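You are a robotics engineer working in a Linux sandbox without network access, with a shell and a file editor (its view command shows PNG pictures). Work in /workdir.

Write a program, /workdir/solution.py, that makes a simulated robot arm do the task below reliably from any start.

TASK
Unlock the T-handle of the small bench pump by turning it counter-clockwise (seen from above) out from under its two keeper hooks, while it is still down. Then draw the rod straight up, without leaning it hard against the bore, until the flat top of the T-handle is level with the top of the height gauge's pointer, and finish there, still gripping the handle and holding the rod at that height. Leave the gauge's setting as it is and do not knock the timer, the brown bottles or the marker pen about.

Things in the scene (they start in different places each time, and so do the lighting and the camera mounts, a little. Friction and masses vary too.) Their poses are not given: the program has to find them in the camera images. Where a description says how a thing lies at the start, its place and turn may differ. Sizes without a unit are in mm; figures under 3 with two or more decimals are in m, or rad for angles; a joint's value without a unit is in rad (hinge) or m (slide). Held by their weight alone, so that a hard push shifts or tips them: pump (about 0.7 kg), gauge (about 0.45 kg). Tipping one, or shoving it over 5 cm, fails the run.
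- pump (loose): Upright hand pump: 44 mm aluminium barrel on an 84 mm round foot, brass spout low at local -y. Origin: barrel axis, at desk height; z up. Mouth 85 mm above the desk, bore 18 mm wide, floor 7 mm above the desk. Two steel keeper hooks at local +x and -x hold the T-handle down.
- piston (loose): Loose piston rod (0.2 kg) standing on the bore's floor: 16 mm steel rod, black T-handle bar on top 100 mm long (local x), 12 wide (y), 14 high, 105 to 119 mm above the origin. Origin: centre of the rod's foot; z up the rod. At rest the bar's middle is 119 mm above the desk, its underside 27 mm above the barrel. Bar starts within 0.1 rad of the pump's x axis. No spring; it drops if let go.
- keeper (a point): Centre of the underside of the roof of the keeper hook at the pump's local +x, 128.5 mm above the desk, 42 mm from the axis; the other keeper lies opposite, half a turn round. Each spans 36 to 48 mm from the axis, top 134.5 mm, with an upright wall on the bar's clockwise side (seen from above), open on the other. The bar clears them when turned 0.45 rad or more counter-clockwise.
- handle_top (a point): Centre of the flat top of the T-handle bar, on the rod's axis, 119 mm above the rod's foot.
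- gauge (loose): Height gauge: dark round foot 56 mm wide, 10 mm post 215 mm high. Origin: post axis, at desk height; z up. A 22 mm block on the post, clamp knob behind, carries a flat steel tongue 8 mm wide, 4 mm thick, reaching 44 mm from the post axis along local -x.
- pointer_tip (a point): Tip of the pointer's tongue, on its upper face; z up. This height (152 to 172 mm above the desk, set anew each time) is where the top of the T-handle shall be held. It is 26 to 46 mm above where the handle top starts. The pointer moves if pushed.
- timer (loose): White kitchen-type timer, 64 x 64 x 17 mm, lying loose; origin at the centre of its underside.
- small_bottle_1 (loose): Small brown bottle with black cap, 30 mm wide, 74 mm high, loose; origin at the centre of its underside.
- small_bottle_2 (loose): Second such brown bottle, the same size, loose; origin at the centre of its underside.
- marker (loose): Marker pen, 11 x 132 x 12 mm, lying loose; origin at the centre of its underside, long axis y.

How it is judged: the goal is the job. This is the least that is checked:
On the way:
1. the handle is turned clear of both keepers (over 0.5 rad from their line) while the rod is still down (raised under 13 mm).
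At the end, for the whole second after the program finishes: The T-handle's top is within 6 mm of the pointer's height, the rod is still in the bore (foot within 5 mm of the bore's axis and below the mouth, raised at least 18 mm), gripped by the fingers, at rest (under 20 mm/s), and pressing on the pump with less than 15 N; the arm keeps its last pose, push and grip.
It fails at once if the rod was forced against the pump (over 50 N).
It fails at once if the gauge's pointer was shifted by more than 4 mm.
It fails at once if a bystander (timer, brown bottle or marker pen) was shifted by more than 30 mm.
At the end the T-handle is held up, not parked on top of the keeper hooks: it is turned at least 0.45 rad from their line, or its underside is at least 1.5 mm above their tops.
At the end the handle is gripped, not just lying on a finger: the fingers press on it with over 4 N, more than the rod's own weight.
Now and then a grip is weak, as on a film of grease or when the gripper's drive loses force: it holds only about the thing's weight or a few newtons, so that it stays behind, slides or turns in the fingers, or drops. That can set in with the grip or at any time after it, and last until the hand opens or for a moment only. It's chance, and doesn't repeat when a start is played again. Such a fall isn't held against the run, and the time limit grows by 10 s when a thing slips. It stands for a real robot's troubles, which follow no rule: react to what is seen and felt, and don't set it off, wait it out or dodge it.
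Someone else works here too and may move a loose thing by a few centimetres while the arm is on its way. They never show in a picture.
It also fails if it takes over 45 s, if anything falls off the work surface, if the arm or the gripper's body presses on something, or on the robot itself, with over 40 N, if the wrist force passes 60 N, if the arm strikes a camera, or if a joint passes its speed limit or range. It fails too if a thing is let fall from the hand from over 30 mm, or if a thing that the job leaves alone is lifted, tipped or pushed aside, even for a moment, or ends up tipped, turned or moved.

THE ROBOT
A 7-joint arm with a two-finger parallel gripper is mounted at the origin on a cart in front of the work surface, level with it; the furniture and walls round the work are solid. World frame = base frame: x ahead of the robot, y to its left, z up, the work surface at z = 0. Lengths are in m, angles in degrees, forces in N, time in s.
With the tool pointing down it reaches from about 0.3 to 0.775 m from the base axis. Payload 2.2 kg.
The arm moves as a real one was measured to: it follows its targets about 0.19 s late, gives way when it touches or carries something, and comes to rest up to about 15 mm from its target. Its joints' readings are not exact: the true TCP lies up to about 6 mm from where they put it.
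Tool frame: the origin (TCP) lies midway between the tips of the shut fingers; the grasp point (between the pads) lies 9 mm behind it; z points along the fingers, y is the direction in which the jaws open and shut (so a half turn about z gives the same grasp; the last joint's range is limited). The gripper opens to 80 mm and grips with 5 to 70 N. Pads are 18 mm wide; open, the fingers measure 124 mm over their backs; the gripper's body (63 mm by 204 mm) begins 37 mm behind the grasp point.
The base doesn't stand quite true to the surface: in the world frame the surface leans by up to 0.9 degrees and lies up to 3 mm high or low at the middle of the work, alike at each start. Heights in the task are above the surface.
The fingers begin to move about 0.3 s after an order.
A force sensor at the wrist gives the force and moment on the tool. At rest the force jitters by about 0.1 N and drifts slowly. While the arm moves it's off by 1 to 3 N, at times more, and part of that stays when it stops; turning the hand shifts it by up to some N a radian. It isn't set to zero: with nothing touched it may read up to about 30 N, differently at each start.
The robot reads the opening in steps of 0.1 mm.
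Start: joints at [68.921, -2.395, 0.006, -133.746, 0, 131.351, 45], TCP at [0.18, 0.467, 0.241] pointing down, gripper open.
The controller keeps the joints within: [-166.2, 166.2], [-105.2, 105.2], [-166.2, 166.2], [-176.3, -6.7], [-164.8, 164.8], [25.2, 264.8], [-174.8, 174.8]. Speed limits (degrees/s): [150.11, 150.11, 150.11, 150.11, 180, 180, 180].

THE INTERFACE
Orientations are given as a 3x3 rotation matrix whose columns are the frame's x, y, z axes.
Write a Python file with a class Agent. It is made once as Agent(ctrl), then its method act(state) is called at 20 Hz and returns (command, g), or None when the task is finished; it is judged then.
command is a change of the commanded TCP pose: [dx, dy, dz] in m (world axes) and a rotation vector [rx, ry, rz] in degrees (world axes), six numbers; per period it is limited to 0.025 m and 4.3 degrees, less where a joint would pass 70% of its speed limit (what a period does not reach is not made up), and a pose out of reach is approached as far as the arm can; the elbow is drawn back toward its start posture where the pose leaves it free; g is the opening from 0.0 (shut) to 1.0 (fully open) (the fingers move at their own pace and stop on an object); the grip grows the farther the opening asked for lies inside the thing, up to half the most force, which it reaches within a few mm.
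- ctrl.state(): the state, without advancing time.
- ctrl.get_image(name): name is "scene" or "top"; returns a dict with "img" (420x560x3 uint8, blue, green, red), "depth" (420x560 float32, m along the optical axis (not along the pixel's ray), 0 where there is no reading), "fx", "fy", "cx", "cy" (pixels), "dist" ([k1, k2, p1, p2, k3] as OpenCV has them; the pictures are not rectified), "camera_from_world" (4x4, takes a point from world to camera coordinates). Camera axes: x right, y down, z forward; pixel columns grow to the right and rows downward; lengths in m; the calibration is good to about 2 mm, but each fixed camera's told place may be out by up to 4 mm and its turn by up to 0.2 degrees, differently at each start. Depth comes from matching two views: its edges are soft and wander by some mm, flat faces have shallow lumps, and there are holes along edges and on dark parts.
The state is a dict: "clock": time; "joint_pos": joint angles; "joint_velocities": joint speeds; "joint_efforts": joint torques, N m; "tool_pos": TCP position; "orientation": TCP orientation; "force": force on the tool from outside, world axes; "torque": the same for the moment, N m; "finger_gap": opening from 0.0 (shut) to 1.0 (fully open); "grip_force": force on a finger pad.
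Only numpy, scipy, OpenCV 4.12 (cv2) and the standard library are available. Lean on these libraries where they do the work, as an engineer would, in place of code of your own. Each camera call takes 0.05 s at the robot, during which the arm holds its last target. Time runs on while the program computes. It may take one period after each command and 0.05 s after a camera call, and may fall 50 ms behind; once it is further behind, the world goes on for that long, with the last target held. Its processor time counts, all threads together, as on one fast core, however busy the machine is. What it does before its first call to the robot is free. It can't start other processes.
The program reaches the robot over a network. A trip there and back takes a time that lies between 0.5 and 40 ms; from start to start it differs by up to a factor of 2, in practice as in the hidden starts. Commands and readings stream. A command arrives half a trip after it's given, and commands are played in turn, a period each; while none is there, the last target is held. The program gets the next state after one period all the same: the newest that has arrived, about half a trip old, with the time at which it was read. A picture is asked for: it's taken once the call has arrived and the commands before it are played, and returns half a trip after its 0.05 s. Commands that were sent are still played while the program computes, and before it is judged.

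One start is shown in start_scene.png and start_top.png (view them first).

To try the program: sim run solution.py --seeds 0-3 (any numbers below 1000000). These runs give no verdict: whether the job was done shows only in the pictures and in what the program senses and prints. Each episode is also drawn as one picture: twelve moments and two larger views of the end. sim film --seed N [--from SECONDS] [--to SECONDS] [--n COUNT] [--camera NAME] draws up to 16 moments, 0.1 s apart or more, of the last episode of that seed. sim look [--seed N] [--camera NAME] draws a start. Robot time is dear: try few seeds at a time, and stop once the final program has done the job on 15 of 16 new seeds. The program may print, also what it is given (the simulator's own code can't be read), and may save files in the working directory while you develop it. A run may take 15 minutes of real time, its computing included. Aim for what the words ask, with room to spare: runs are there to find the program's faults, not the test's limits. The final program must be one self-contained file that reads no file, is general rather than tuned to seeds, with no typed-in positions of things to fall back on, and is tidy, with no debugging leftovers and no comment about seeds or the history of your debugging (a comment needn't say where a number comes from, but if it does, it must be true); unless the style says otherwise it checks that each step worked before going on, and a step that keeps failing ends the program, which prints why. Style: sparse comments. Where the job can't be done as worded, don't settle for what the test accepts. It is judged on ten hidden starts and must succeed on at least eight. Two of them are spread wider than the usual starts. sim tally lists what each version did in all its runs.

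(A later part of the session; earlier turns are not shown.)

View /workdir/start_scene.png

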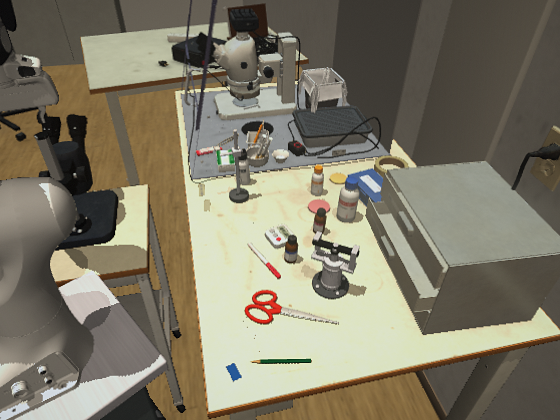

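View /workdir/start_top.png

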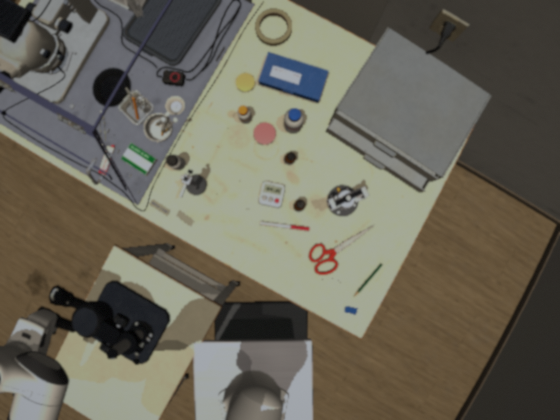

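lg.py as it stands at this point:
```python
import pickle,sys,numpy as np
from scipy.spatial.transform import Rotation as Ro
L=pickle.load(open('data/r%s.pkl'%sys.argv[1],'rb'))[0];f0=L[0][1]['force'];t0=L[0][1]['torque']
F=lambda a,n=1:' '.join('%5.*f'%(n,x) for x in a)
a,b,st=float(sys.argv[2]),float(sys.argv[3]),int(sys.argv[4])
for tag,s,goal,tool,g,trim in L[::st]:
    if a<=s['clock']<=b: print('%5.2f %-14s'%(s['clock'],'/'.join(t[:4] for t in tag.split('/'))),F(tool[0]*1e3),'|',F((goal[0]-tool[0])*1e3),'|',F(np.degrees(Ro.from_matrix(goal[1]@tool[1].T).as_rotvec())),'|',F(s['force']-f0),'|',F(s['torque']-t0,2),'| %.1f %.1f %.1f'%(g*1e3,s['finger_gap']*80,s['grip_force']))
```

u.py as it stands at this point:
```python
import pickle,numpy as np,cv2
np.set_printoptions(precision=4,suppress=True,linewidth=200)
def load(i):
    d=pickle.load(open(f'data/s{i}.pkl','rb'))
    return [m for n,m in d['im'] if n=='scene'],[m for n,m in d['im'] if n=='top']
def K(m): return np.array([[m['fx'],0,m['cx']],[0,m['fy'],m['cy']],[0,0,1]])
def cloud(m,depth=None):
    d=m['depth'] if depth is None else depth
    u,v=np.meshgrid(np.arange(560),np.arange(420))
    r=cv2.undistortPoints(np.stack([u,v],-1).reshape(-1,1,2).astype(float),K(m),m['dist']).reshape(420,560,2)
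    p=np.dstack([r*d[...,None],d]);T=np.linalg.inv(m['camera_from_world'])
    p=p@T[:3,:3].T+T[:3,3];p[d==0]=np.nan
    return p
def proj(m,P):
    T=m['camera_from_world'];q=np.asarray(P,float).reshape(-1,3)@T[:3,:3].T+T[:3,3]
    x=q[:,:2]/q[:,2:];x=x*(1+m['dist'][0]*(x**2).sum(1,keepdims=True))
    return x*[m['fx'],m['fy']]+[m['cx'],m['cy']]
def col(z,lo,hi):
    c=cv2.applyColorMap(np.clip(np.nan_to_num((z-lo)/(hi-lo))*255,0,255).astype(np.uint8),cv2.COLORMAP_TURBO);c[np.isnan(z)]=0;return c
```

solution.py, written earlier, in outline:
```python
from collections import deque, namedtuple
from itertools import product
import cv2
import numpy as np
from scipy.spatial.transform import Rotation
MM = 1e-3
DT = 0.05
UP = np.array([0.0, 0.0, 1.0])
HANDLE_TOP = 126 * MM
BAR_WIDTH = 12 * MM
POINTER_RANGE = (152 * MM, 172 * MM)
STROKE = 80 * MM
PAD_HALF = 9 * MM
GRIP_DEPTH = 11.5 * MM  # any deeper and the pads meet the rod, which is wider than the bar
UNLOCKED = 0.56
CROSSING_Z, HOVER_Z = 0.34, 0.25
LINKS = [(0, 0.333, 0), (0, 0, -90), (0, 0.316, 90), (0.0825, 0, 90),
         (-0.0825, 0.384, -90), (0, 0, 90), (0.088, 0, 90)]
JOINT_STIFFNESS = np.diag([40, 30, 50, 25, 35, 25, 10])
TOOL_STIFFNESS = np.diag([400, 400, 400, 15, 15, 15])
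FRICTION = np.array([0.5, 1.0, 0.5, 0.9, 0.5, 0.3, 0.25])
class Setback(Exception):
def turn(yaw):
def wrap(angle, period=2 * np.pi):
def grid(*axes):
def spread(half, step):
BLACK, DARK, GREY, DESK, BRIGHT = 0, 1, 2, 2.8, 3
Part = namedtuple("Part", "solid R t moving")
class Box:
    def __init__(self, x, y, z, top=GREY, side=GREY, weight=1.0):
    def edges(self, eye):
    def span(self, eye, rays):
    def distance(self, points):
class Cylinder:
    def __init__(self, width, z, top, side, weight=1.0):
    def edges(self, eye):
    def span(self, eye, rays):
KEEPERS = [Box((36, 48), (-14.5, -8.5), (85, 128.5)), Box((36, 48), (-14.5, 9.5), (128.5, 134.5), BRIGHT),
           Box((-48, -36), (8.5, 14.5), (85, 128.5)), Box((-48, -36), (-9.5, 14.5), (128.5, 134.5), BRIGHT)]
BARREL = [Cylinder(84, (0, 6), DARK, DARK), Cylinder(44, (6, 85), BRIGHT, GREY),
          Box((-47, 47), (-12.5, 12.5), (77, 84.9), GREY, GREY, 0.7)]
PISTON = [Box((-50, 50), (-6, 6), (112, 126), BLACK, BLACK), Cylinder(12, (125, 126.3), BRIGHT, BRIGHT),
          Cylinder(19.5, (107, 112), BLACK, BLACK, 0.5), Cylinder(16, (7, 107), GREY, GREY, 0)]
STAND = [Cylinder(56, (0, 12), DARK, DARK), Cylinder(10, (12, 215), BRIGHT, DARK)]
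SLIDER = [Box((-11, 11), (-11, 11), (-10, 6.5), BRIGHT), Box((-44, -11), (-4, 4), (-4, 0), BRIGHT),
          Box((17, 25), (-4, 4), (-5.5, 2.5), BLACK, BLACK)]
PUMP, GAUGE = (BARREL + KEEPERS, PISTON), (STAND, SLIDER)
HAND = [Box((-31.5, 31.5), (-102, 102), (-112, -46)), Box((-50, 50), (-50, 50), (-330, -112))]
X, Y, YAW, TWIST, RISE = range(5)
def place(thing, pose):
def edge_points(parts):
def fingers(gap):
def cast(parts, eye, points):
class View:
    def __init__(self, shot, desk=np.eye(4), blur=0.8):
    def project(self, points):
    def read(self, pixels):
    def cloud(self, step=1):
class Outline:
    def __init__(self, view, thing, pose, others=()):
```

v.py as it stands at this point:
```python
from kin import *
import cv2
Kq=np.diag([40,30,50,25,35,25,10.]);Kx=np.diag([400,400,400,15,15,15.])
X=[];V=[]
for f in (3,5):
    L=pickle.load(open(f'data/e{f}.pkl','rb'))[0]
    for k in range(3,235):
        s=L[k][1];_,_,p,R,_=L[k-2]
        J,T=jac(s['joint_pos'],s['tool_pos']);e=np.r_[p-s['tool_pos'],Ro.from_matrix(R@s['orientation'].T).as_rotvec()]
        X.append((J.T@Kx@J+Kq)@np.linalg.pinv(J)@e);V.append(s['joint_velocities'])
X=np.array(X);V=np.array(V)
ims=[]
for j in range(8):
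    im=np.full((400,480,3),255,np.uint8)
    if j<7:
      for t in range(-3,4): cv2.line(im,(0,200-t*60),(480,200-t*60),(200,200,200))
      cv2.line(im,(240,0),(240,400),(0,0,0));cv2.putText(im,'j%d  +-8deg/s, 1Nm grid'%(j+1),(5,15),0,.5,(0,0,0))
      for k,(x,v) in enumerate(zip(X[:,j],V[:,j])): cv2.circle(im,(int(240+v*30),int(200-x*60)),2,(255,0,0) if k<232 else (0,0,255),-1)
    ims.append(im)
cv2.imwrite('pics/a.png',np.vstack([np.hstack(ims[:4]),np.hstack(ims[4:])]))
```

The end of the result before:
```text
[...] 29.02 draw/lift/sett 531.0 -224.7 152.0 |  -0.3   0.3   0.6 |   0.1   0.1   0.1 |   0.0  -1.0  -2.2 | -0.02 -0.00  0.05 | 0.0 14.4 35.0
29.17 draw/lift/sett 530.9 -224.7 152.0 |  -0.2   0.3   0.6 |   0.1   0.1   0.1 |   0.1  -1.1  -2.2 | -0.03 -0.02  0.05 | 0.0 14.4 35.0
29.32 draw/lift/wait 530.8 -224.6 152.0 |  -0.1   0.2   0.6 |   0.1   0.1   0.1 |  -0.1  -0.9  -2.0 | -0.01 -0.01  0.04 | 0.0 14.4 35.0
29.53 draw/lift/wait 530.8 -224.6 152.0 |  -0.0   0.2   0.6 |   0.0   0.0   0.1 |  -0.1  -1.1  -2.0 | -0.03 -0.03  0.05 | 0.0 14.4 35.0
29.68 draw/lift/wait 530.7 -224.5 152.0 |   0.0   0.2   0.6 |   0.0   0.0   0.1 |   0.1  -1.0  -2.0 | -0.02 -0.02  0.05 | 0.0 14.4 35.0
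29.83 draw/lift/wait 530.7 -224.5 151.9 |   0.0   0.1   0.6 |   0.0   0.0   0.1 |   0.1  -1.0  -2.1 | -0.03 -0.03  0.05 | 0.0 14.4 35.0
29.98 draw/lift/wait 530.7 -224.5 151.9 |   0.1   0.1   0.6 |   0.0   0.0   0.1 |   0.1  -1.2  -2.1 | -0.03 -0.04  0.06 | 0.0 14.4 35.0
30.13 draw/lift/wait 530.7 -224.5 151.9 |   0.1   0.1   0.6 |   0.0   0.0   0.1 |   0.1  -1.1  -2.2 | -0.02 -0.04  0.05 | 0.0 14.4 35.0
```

```bash
cd /workdir; python3 lg.py 5 14.6 21 2 | cut -c1-150
cat > sh.py <<'E'
from solution import *
import pickle,sys
rows=[]
for sd in sys.argv[1:]:
    L,pics,B=pickle.load(open(f'data/r{sd}.pkl','rb'));D=B['desk'];A=[]
    pics=[p for p in pics if p['name']=='scene']
    for k,p in enumerate(pics[1:-1],1):
        v=View(p['im'],D);q=p.get('pose',pics[k+1]['pump']);st=p['st']
        hand=[Part(b,D[:3,:3].T@st['orientation'],(st['tool_pos']-D[:3,3])@D[:3,:3]-p['shift'],0) for b in HAND+fingers(st['finger_gap']*.08)]
        o=Outline(v,PUMP,q,hand);c=v.project(np.array([*q[:2],.09])).astype(int)-[32,45];z=6
        im=cv2.resize(p['im']['img'][c[1]:c[1]+84,c[0]:c[0]+64],None,fx=z,fy=z,interpolation=cv2.INTER_CUBIC)
        im=(255*(im/255.)**.65).astype(np.uint8)
        for u,m in zip(v.project(o.points+[*q[:2],0]),o.moving): cv2.circle(im,tuple(((u-c+.5)*z-.5).round().astype(int)),1,(0,0,255) if m else (0,255,0),-1)
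        cv2.putText(im,'%s t=%.1f'%(sd,st['clock']),(5,20),0,.6,(255,0,0),2);A.append(im)
    A=A[-5:];A+=[A[0]*0]*(5-len(A));rows.append(np.hstack(A))
cv2.imwrite('pics/a.png',np.vstack(rows))
E
python3 - <<'E'
s=open('/workdir/sh.py').read().replace("A=A[-5:];A+=[A[0]*0]*(5-len(A));rows.append(np.hstack(A))","A=A[2:];A+=[A[0]*0]*(-len(A)%5);rows+=[np.hstack(A[i:i+5]) for i in range(0,len(A),5)]")
open('/workdir/sh.py','w').write(s)
E
python3 sh.py 3 5
```

View /workdir/pics/a.png

```text
14.62 draw/grip/grip 455.1 -104.1 115.6 |  -0.9   0.2  -0.5 |   0.1   0.2   0.0 |  -0.4  -0.7  -0.2 | -0.05  0.06 -0.15 | 12.1 17.5 0.1
14.72 draw/grip/grip 455.1 -104.1 115.6 |  -0.9   0.2  -0.5 |   0.1   0.2   0.0 |  -0.6  -0.8   0.1 | -0.05  0.06 -0.15 | 10.7 16.1 0.0
14.82 draw/grip/grip 455.1 -104.1 115.6 |  -0.9   0.2  -0.5 |   0.1   0.2   0.0 |  -0.4  -0.7  -0.3 | -0.06  0.03 -0.15 | 0.0 14.9 16.1
14.93 draw/grip/grip/wait 455.1 -104.1 115.6 |  -0.9   0.2  -0.5 |   0.1   0.2   0.0 |  -0.3  -0.9  -0.2 | -0.06 -0.02 -0.15 | 0.0 14.5 33.8
15.03 draw/lift/move/trac 455.1 -104.1 115.6 |  -0.9   0.2  -0.3 |   0.1   0.2   0.0 |  -0.3  -0.7  -0.1 | -0.06  0.00 -0.15 | 0.0 14.5 33.8
15.19 draw/lift/move/trac 455.1 -104.1 115.6 |  -0.9   0.2   0.6 |   0.1   0.2   0.0 |  -0.4  -0.7  -0.1 | -0.06 -0.00 -0.16 | 0.0 14.5 33.8
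15.29 draw/lift/move/trac 455.1 -104.1 115.6 |  -0.9   0.2   2.5 |   0.1   0.2   0.0 |  -0.5  -0.9  -0.2 | -0.05 -0.01 -0.15 | 0.0 14.5 33.8
15.39 draw/lift/move/trac 455.1 -104.1 115.6 |  -0.9   0.2   5.0 |   0.1   0.2   0.0 |  -0.2  -0.7  -0.1 |  0.00  0.02 -0.16 | 0.0 14.4 26.6
15.49 draw/lift/move/trac 455.0 -104.1 115.6 |  -0.8   0.2   8.1 |   0.0   0.2   0.0 |  -0.0  -0.6  -1.1 | -0.03 -0.08 -0.15 | 0.0 14.8 14.2
15.59 draw/lift/move/trac 454.8 -104.0 116.2 |  -0.6   0.1  11.1 |   0.0   0.2   0.0 |   0.6  -0.6  -1.4 |  0.02 -0.20 -0.16 | 0.0 14.7 14.1
15.69 draw/lift/move/trac 454.7 -104.0 118.1 |  -0.5   0.1  13.1 |   0.0   0.2   0.0 |   1.2  -0.3  -1.3 |  0.04 -0.24 -0.15 | 0.0 14.3 14.1
15.79 draw/lift/move/trac 454.6 -103.9 121.2 |  -0.3   0.1  14.2 |   0.0   0.1   0.0 |   0.7  -0.7  -2.8 | -0.06 -0.22 -0.16 | 0.0 11.5 52.3
15.89 draw/lift/move/trac 454.2 -103.8 124.1 |   0.1  -0.1  15.4 |   0.0   0.0   0.0 |   0.3  -1.5  -2.7 | -0.13 -0.20 -0.15 | 0.0 11.5 52.3
15.99 draw/lift/move/trac 454.2 -103.8 127.6 |   0.1  -0.1  16.1 |  -0.0  -0.1   0.0 |   0.1  -1.3  -2.7 | -0.15 -0.15 -0.15 | 0.0 11.5 52.3
16.09 draw/lift/move/trac 454.3 -103.8 131.4 |  -0.1  -0.1  16.1 |  -0.1  -0.2   0.0 |   0.2  -1.1  -2.0 | -0.18 -0.07 -0.16 | 0.0 11.5 52.3
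16.19 draw/lift/move/trac 454.3 -103.8 135.5 |  -0.1  -0.1  15.7 |  -0.0  -0.2   0.0 |  -0.2  -1.2  -3.1 | -0.15 -0.06 -0.14 | 0.0 11.5 52.3
16.29 draw/lift/move/trac 454.3 -103.8 139.7 |  -0.1  -0.1  14.6 |  -0.0  -0.2   0.0 |   0.3  -1.0  -2.6 | -0.14 -0.02 -0.15 | 0.0 11.5 52.3
16.39 draw/lift/move/trac 454.1 -103.7 143.8 |   0.1  -0.2  13.1 |  -0.0  -0.2  -0.0 |   0.2  -1.2  -2.4 | -0.20 -0.07 -0.16 | 0.0 11.5 52.3
16.49 draw/lift/move/trac 453.9 -103.7 147.4 |   0.3  -0.2  11.3 |  -0.0  -0.1  -0.0 |   0.3  -1.0  -2.2 | -0.24 -0.13 -0.14 | 0.0 11.5 52.3
16.59 draw/lift/move/trac 454.0 -103.7 150.5 |   0.2  -0.2   9.2 |  -0.0  -0.2  -0.0 |   0.2  -1.0  -3.1 | -0.22 -0.07 -0.15 | 0.0 11.5 52.3
16.69 draw/lift/sett 454.1 -103.7 153.1 |   0.1  -0.2   6.7 |  -0.0  -0.2  -0.0 |  -0.2  -1.1  -2.3 | -0.23 -0.04 -0.15 | 0.0 11.5 52.3
16.79 draw/lift/sett 454.1 -103.6 155.1 |   0.1  -0.2   4.7 |  -0.0  -0.2  -0.0 |  -0.6  -1.4  -1.7 | -0.24 -0.01 -0.15 | 0.0 11.5 52.3
16.89 draw/lift/sett 454.2 -103.7 156.6 |  -0.0  -0.2   3.2 |  -0.0  -0.1  -0.0 |  -0.6  -1.3  -2.3 | -0.20  0.05 -0.15 | 0.0 11.5 52.3
16.99 draw/lift/sett 454.3 -103.7 157.5 |  -0.0  -0.2   2.3 |   0.0  -0.1  -0.0 |  -0.3  -1.0  -2.1 | -0.18  0.06 -0.16 | 0.0 11.5 52.3
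17.09 draw/lift/sett 454.3 -103.7 158.0 |  -0.0  -0.2   1.8 |   0.0  -0.1  -0.0 |  -0.5  -1.0  -2.2 | -0.20  0.06 -0.16 | 0.0 11.5 52.3
17.19 draw/lift/sett 454.2 -103.7 158.2 |  -0.0  -0.2   1.6 |   0.0  -0.1  -0.0 |  -0.5  -1.1  -2.5 | -0.19  0.05 -0.16 | 0.0 11.5 52.3
17.29 draw/lift/sett 454.2 -103.7 158.4 |  -0.0  -0.2   1.4 |   0.0  -0.1  -0.0 |  -0.4  -1.1  -2.5 | -0.17  0.05 -0.15 | 0.0 11.5 52.3
17.39 draw/lift/sett 454.2 -103.7 158.5 |   0.0  -0.2   1.3 |   0.0  -0.1  -0.0 |  -0.8  -0.9  -2.2 | -0.18  0.05 -0.15 | 0.0 11.5 52.3
17.49 draw/lift/sett 454.2 -103.7 158.6 |   0.0  -0.2   1.2 |   0.0  -0.1  -0.0 |  -0.7  -1.1  -2.4 | -0.16  0.05 -0.16 | 0.0 11.5 52.3
17.59 draw/lift/sett 454.2 -103.7 158.8 |   0.0  -0.1   1.0 |   0.0  -0.1  -0.0 |  -0.7  -1.2  -2.6 | -0.15  0.05 -0.16 | 0.0 11.5 52.3
17.69 draw/lift/sett 454.2 -103.7 159.0 |   0.0  -0.1   0.8 |   0.0  -0.1  -0.0 |  -0.9  -1.0  -2.5 | -0.15  0.06 -0.16 | 0.0 11.5 52.3
17.79 draw/lift/sett 454.2 -103.8 159.1 |   0.0  -0.1   0.7 |   0.0  -0.0  -0.0 |  -0.8  -0.7  -2.6 | -0.15  0.06 -0.14 | 0.0 11.5 52.3
17.89 draw/lift/wait 454.2 -103.8 159.2 |  -0.0  -0.1   0.6 |   0.0  -0.0  -0.0 |  -0.8  -1.1  -2.7 | -0.14  0.08 -0.15 | 0.0 11.5 52.3
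17.99 draw/set_/lowe 454.3 -103.8 159.3 |  -0.0  -0.1  -1.0 |   0.0  -0.0  -0.0 |  -0.6  -0.8  -2.7 | -0.14  0.08 -0.15 | 0.0 11.5 52.3
18.16 draw/set_/lowe 454.3 -103.8 159.3 |  -0.0  -0.1  -4.0 |   0.0  -0.0  -0.0 |  -0.8  -1.0  -2.6 | -0.13  0.10 -0.15 | 0.0 11.5 52.3
18.26 draw/set_/lowe 453.6 -103.7 158.7 |   0.6  -0.2  -6.4 |  -0.0  -0.1   0.0 |   0.1  -1.1  -2.1 | -0.23 -0.20 -0.15 | 0.0 11.5 52.4
18.36 draw/set_/lowe 452.7 -103.6 157.5 |   1.5  -0.3  -8.2 |  -0.0  -0.3   0.0 |   0.2  -0.8  -2.1 | -0.20 -0.26 -0.16 | 0.0 11.5 52.3
18.46 draw/set_/lowe 451.9 -103.4 155.7 |   2.3  -0.5  -9.4 |  -0.1  -0.5   0.0 |   1.0  -1.0  -1.8 | -0.16 -0.29 -0.16 | 0.0 11.5 52.3
18.56 draw/set_/lowe 451.6 -103.4 153.2 |   2.6  -0.5  -9.9 |  -0.1  -0.6   0.0 |   1.3  -1.0  -2.3 | -0.17 -0.29 -0.15 | 0.0 11.5 52.3
18.66 draw/set_/lowe 451.6 -103.4 150.1 |   2.6  -0.5  -9.8 |  -0.1  -0.5   0.0 |   0.5  -1.2  -2.3 | -0.12 -0.27 -0.15 | 0.0 11.5 52.3
18.76 draw/set_/lowe 451.7 -103.4 146.6 |   2.5  -0.5  -9.3 |  -0.1  -0.5   0.0 |   0.8  -1.3  -2.1 | -0.11 -0.28 -0.14 | 0.0 11.5 52.3
18.86 draw/set_/lowe 451.8 -103.5 143.1 |   2.4  -0.4  -8.8 |  -0.1  -0.5   0.0 |   0.2  -0.4  -2.1 | -0.06 -0.25 -0.13 | 0.0 11.5 52.3
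18.96 draw/set_/lowe 451.9 -103.5 139.6 |   2.3  -0.4  -8.3 |  -0.1  -0.5   0.0 |   0.4   0.0  -2.3 | -0.09 -0.19 -0.15 | 0.0 11.5 52.3
19.06 draw/set_/lowe 452.0 -103.5 136.2 |   2.2  -0.3  -7.9 |  -0.1  -0.5   0.0 |  -0.0  -0.3  -2.1 | -0.07 -0.15 -0.15 | 0.0 11.5 52.3
19.16 draw/set_/lowe 452.1 -103.6 132.9 |   2.1  -0.3  -7.6 |  -0.1  -0.5   0.0 |  -0.3  -0.6  -1.9 | -0.06 -0.06 -0.14 | 0.0 11.5 52.3
19.26 draw/set_/lowe 452.2 -103.6 129.6 |   2.1  -0.3  -7.3 |  -0.1  -0.5   0.0 |   0.4  -0.9  -2.1 | -0.04 -0.08 -0.16 | 0.0 11.5 52.3
19.36 draw/set_/lowe 452.1 -103.6 126.4 |   2.1  -0.3  -7.1 |  -0.1  -0.4   0.0 |   0.2   0.2  -2.3 |  0.04 -0.13 -0.13 | 0.0 11.5 52.3
19.46 draw/set_/lowe 452.2 -103.6 123.4 |   2.1  -0.2  -7.1 |  -0.1  -0.4   0.0 |   0.5  -0.2  -2.3 |  0.04 -0.13 -0.14 | 0.0 11.5 52.3
19.56 draw/set_/lowe 452.2 -103.6 120.5 |   2.1  -0.2  -5.6 |  -0.1  -0.4   0.0 |   0.4  -0.1  -2.1 |  0.07 -0.16 -0.15 | 0.0 11.5 52.3
19.66 draw/set_/open 453.1 -103.8 119.2 |   1.1  -0.1  -0.1 |  -0.1  -0.3   0.0 |  -1.8   0.8   4.7 |  0.23  0.43 -0.14 | 28.0 11.5 53.0
19.76 draw/set_/open 453.2 -103.8 119.2 |   1.0  -0.1  -0.2 |  -0.1  -0.3   0.0 |  -2.2   0.4   1.7 |  0.21  0.48 -0.15 | 28.0 11.5 52.7
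19.86 draw/set_/open 453.2 -103.8 119.2 |   1.0  -0.1  -0.2 |  -0.1  -0.3   0.0 |  -2.3   0.3   2.1 |  0.21  0.50 -0.13 | 28.0 11.5 52.7
19.96 draw/set_/open 453.3 -103.8 119.4 |   0.9  -0.1  -0.3 |  -0.1  -0.2   0.0 |  -2.3   0.1   4.6 |  0.16  0.36 -0.16 | 28.0 12.6 2.2
20.06 draw/set_/open 453.9 -103.9 119.7 |   0.4   0.0  -0.6 |  -0.0  -0.1   0.0 |  -0.5  -0.9  -0.2 | -0.08  0.07 -0.14 | 28.0 20.6 0.0
20.16 draw/set_/stra/move/trac 454.0 -104.0 119.8 |   0.2   0.1  -1.0 |  -0.0  -0.1   0.0 |  -0.7  -1.0  -0.0 | -0.07  0.07 -0.16 | 28.2 26.9 0.0
20.32 draw/set_/stra/move/trac 454.3 -104.0 119.9 |  -0.0   0.1  -2.8 |  -0.0  -0.0   0.0 |  -0.2  -0.7  -0.1 | -0.06  0.07 -0.14 | 28.2 28.0 0.0
20.43 draw/set_/stra/move/trac 454.4 -104.0 119.9 |  -0.1   0.2  -4.5 |   0.0  -0.0   0.0 |  -0.7  -0.9   0.2 | -0.07  0.09 -0.15 | 28.2 28.0 0.0
20.52 draw/set_/stra/sett 454.6 -104.1 119.6 |  -0.4   0.2  -4.5 |   0.0   0.1   0.0 |  -0.4  -0.6   0.3 | -0.07  0.07 -0.15 | 28.2 28.0 0.0
20.62 draw/set_/stra/sett 454.7 -104.1 118.5 |  -0.5   0.3  -3.4 |   0.0   0.1   0.0 |  -0.7  -0.8  -0.2 | -0.09  0.08 -0.13 | 28.2 28.1 0.0
20.73 draw/set_/stra/sett 454.7 -104.1 117.2 |  -0.4   0.2  -2.1 |   0.0   0.1   0.0 |  -0.7  -1.4   0.0 | -0.09  0.08 -0.15 | 28.2 28.2 0.0
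20.82 draw/set_/stra/sett 454.5 -104.1 116.2 |  -0.3   0.2  -1.2 |   0.0   0.0   0.0 |  -0.9  -0.9  -0.2 | -0.08  0.09 -0.13 | 28.2 28.2 0.0
20.93 draw/set_/stra/wait 454.4 -104.1 115.7 |  -0.2   0.2  -0.7 |   0.0   0.0   0.0 |  -0.7  -0.9   0.1 | -0.08  0.10 -0.14 | 28.2 28.2 0.0
```

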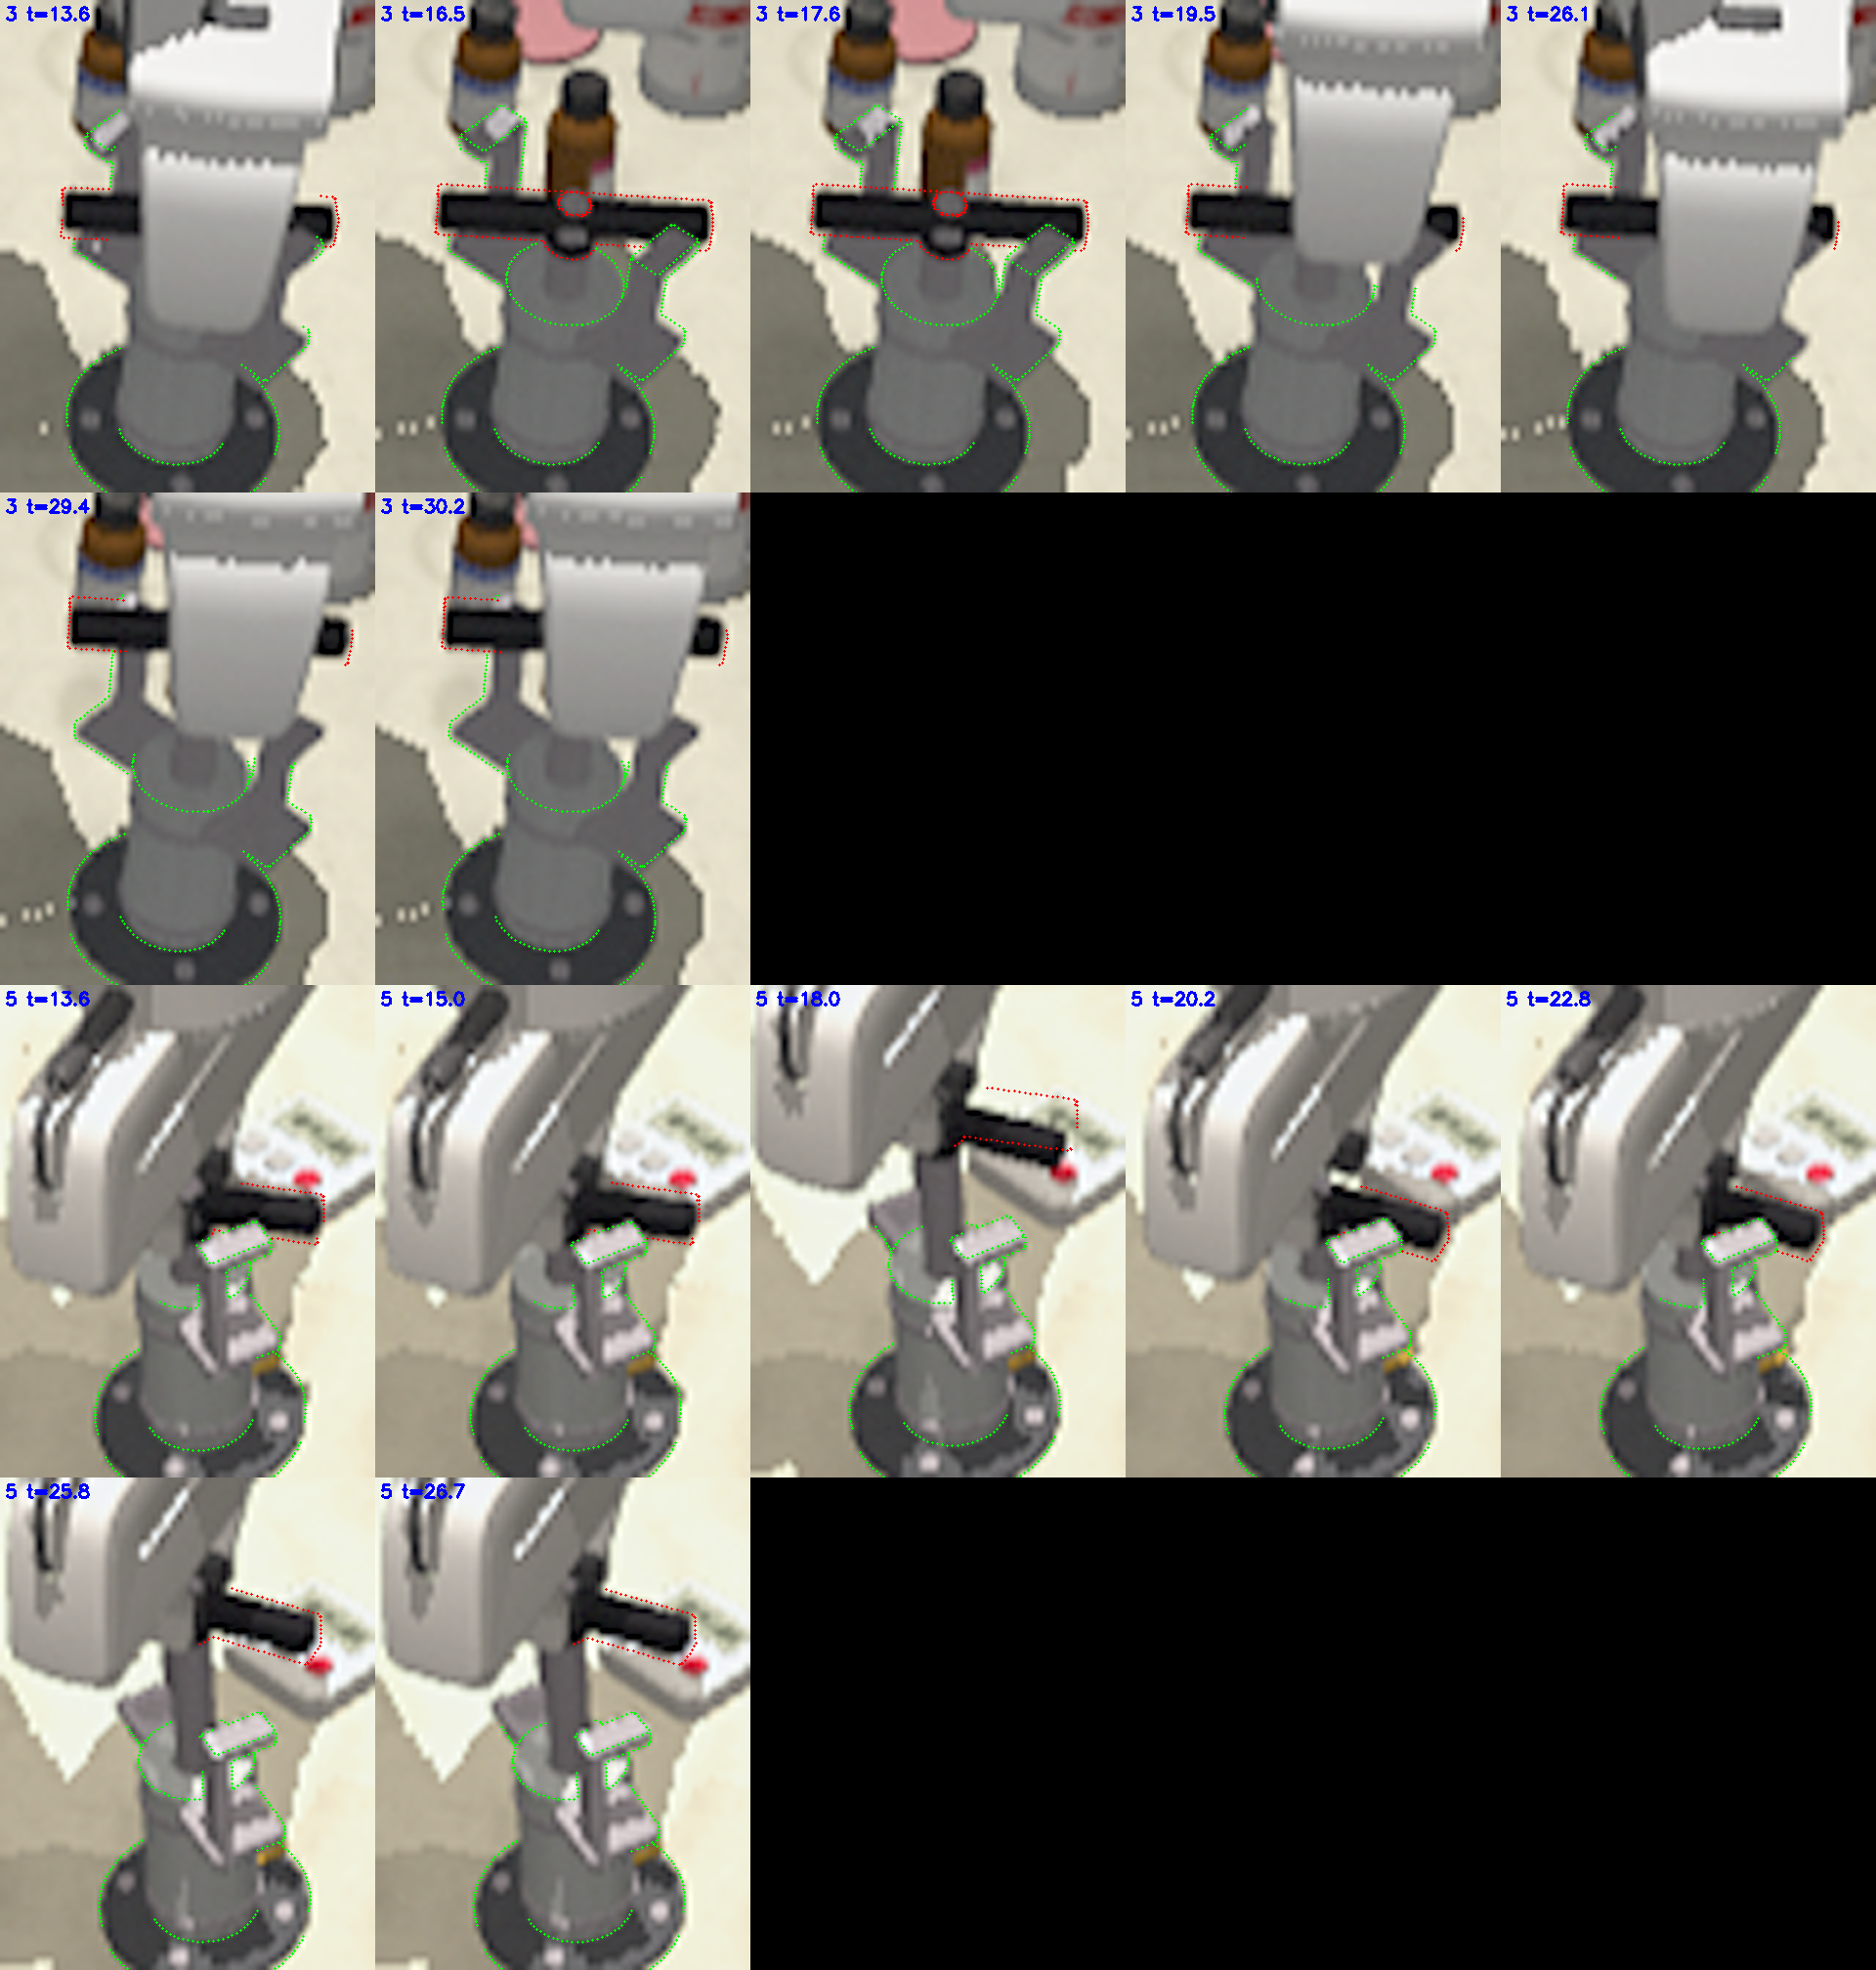

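```bash
cd /workdir; cat > v.py <<'E'
import solution as S
from solution import *
from u import load
import pickle
V=[]
for i in range(32):
    s,t=load(i);b=Bench(s[0],t[0]);V.append((View(s[0],b.desk),b.pump))
L,pics,B=pickle.load(open('data/r3.pkl','rb'))
V+=[(View(pics[5]['im'],B['desk']),pics[6]['pump'])]*6
def ev(d):
    P=[Box((-d[0],d[0]),(-d[1],d[1]),(d[2],d[3]),BLACK,BLACK)]+PISTON[1:]
    return np.mean([refine(v,([],P),q,[0,0,0,.02,0],place((PUMP[0],[]),q),2)[1] for v,q in V])
d=[50,5,113,125]
for it in range(2):
  for k in range(4):
    vs=d[k]+np.arange(-1,1.1,.5);r=[ev(d[:k]+[x]+d[k+1:]) for x in vs];d[k]=float(vs[np.argmax(r)]);print(d,np.round(r,3))
A=[]
for i in (20,14,0,13):
    s,t=load(i);b=Bench(s[0],t[0]);v=View(s[0],b.desk);q=b.gauge;o=Outline(v,GAUGE,q,place(PUMP,b.pump))
    c=v.project(np.array([*q[:2],.11])).astype(int)-[25,45];z=10
    im=cv2.resize(s[0]['img'][c[1]:c[1]+90,c[0]:c[0]+48],None,fx=z,fy=z,interpolation=cv2.INTER_CUBIC)
    for u,m in zip(v.project(o.points+[*q[:2],0]),o.moving): cv2.circle(im,tuple(((u-c+.5)*z-.5).round().astype(int)),1,(0,0,255) if m else (0,255,0),-1)
    A.append(im);dz=np.arange(-8,20.1,1);print(i,round(q[4]*1e3,1),o.score(q+grid([0],[0],[0],[0],dz*MM)).round(2).tolist())
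cv2.imwrite('pics/a.png',np.hstack(A))
E
OMP_NUM_THREADS=1 python3 v.py
```

View /workdir/pics/a.png

```text
[49.0, 5, 113, 125] [0.578 0.577 0.573 0.567 0.56 ]
[49.0, 4.5, 113, 125] [0.574 0.579 0.578 0.571 0.555]
[49.0, 4.5, 113.5, 125] [0.573 0.577 0.579 0.58  0.578]
[49.0, 4.5, 113.5, 125.5] [0.577 0.578 0.58  0.58  0.572]
[48.5, 4.5, 113.5, 125.5] [0.58  0.581 0.58  0.58  0.578]
[48.5, 4.5, 113.5, 125.5] [0.565 0.575 0.581 0.579 0.57 ]
[48.5, 4.5, 113.5, 125.5] [0.578 0.581 0.581 0.579 0.575]
[48.5, 4.5, 113.5, 125.0] [0.58  0.581 0.581 0.573 0.538]
20 150.6 [0.2800000011920929, 0.2800000011920929, 0.28999999165534973, 0.28999999165534973, 0.30000001192092896, 0.30000001192092896, 0.30000001192092896, 0.3100000023841858, 0.3100000023841858, 0.3100000023841858, 0.30000001192092896, 0.28999999165534973, 0.2800000011920929, 0.2800000011920929, 0.27000001072883606, 0.27000001072883606, 0.27000001072883606, 0.25999999046325684, 0.27000001072883606, 0.27000001072883606, 0.27000001072883606, 0.27000001072883606, 0.27000001072883606, 0.27000001072883606, 0.2800000011920929, 0.27000001072883606, 0.27000001072883606, 0.27000001072883606, 0.25999999046325684]
14 167.2 [0.3100000023841858, 0.3100000023841858, 0.3199999928474426, 0.3199999928474426, 0.3199999928474426, 0.3400000035762787, 0.36000001430511475, 0.3700000047683716, 0.3799999952316284, 0.3799999952316284, 0.36000001430511475, 0.3400000035762787, 0.3199999928474426, 0.3100000023841858, 0.3100000023841858, 0.30000001192092896, 0.30000001192092896, 0.30000001192092896, 0.30000001192092896, 0.3100000023841858, 0.3100000023841858, 0.3199999928474426, 0.3199999928474426, 0.3199999928474426, 0.3199999928474426, 0.3100000023841858, 0.30000001192092896, 0.30000001192092896, 0.28999999165534973]
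0 153.2 [0.36000001430511475, 0.3700000047683716, 0.3700000047683716, 0.3700000047683716, 0.3799999952316284, 0.4000000059604645, 0.41999998688697815, 0.4300000071525574, 0.4300000071525574, 0.4300000071525574, 0.4099999964237213, 0.38999998569488525, 0.3700000047683716, 0.3700000047683716, 0.36000001430511475, 0.36000001430511475, 0.3499999940395355, 0.3499999940395355, 0.3499999940395355, 0.3499999940395355, 0.3499999940395355, 0.36000001430511475, 0.36000001430511475, 0.3700000047683716, 0.3700000047683716, 0.36000001430511475, 0.36000001430511475, 0.36000001430511475, 0.3499999940395355]
13 159.2 [0.3700000047683716, 0.38999998569488525, 0.4000000059604645, 0.4000000059604645, 0.4099999964237213, 0.41999998688697815, 0.4300000071525574, 0.44999998807907104, 0.46000000834465027, 0.46000000834465027, 0.44999998807907104, 0.41999998688697815, 0.4099999964237213, 0.4000000059604645, 0.38999998569488525, 0.3799999952316284, 0.38999998569488525, 0.38999998569488525, 0.38999998569488525, 0.3799999952316284, 0.3799999952316284, 0.3799999952316284, 0.3799999952316284, 0.3799999952316284, 0.3799999952316284, 0.3799999952316284, 0.3799999952316284, 0.3700000047683716, 0.3700000047683716]
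```

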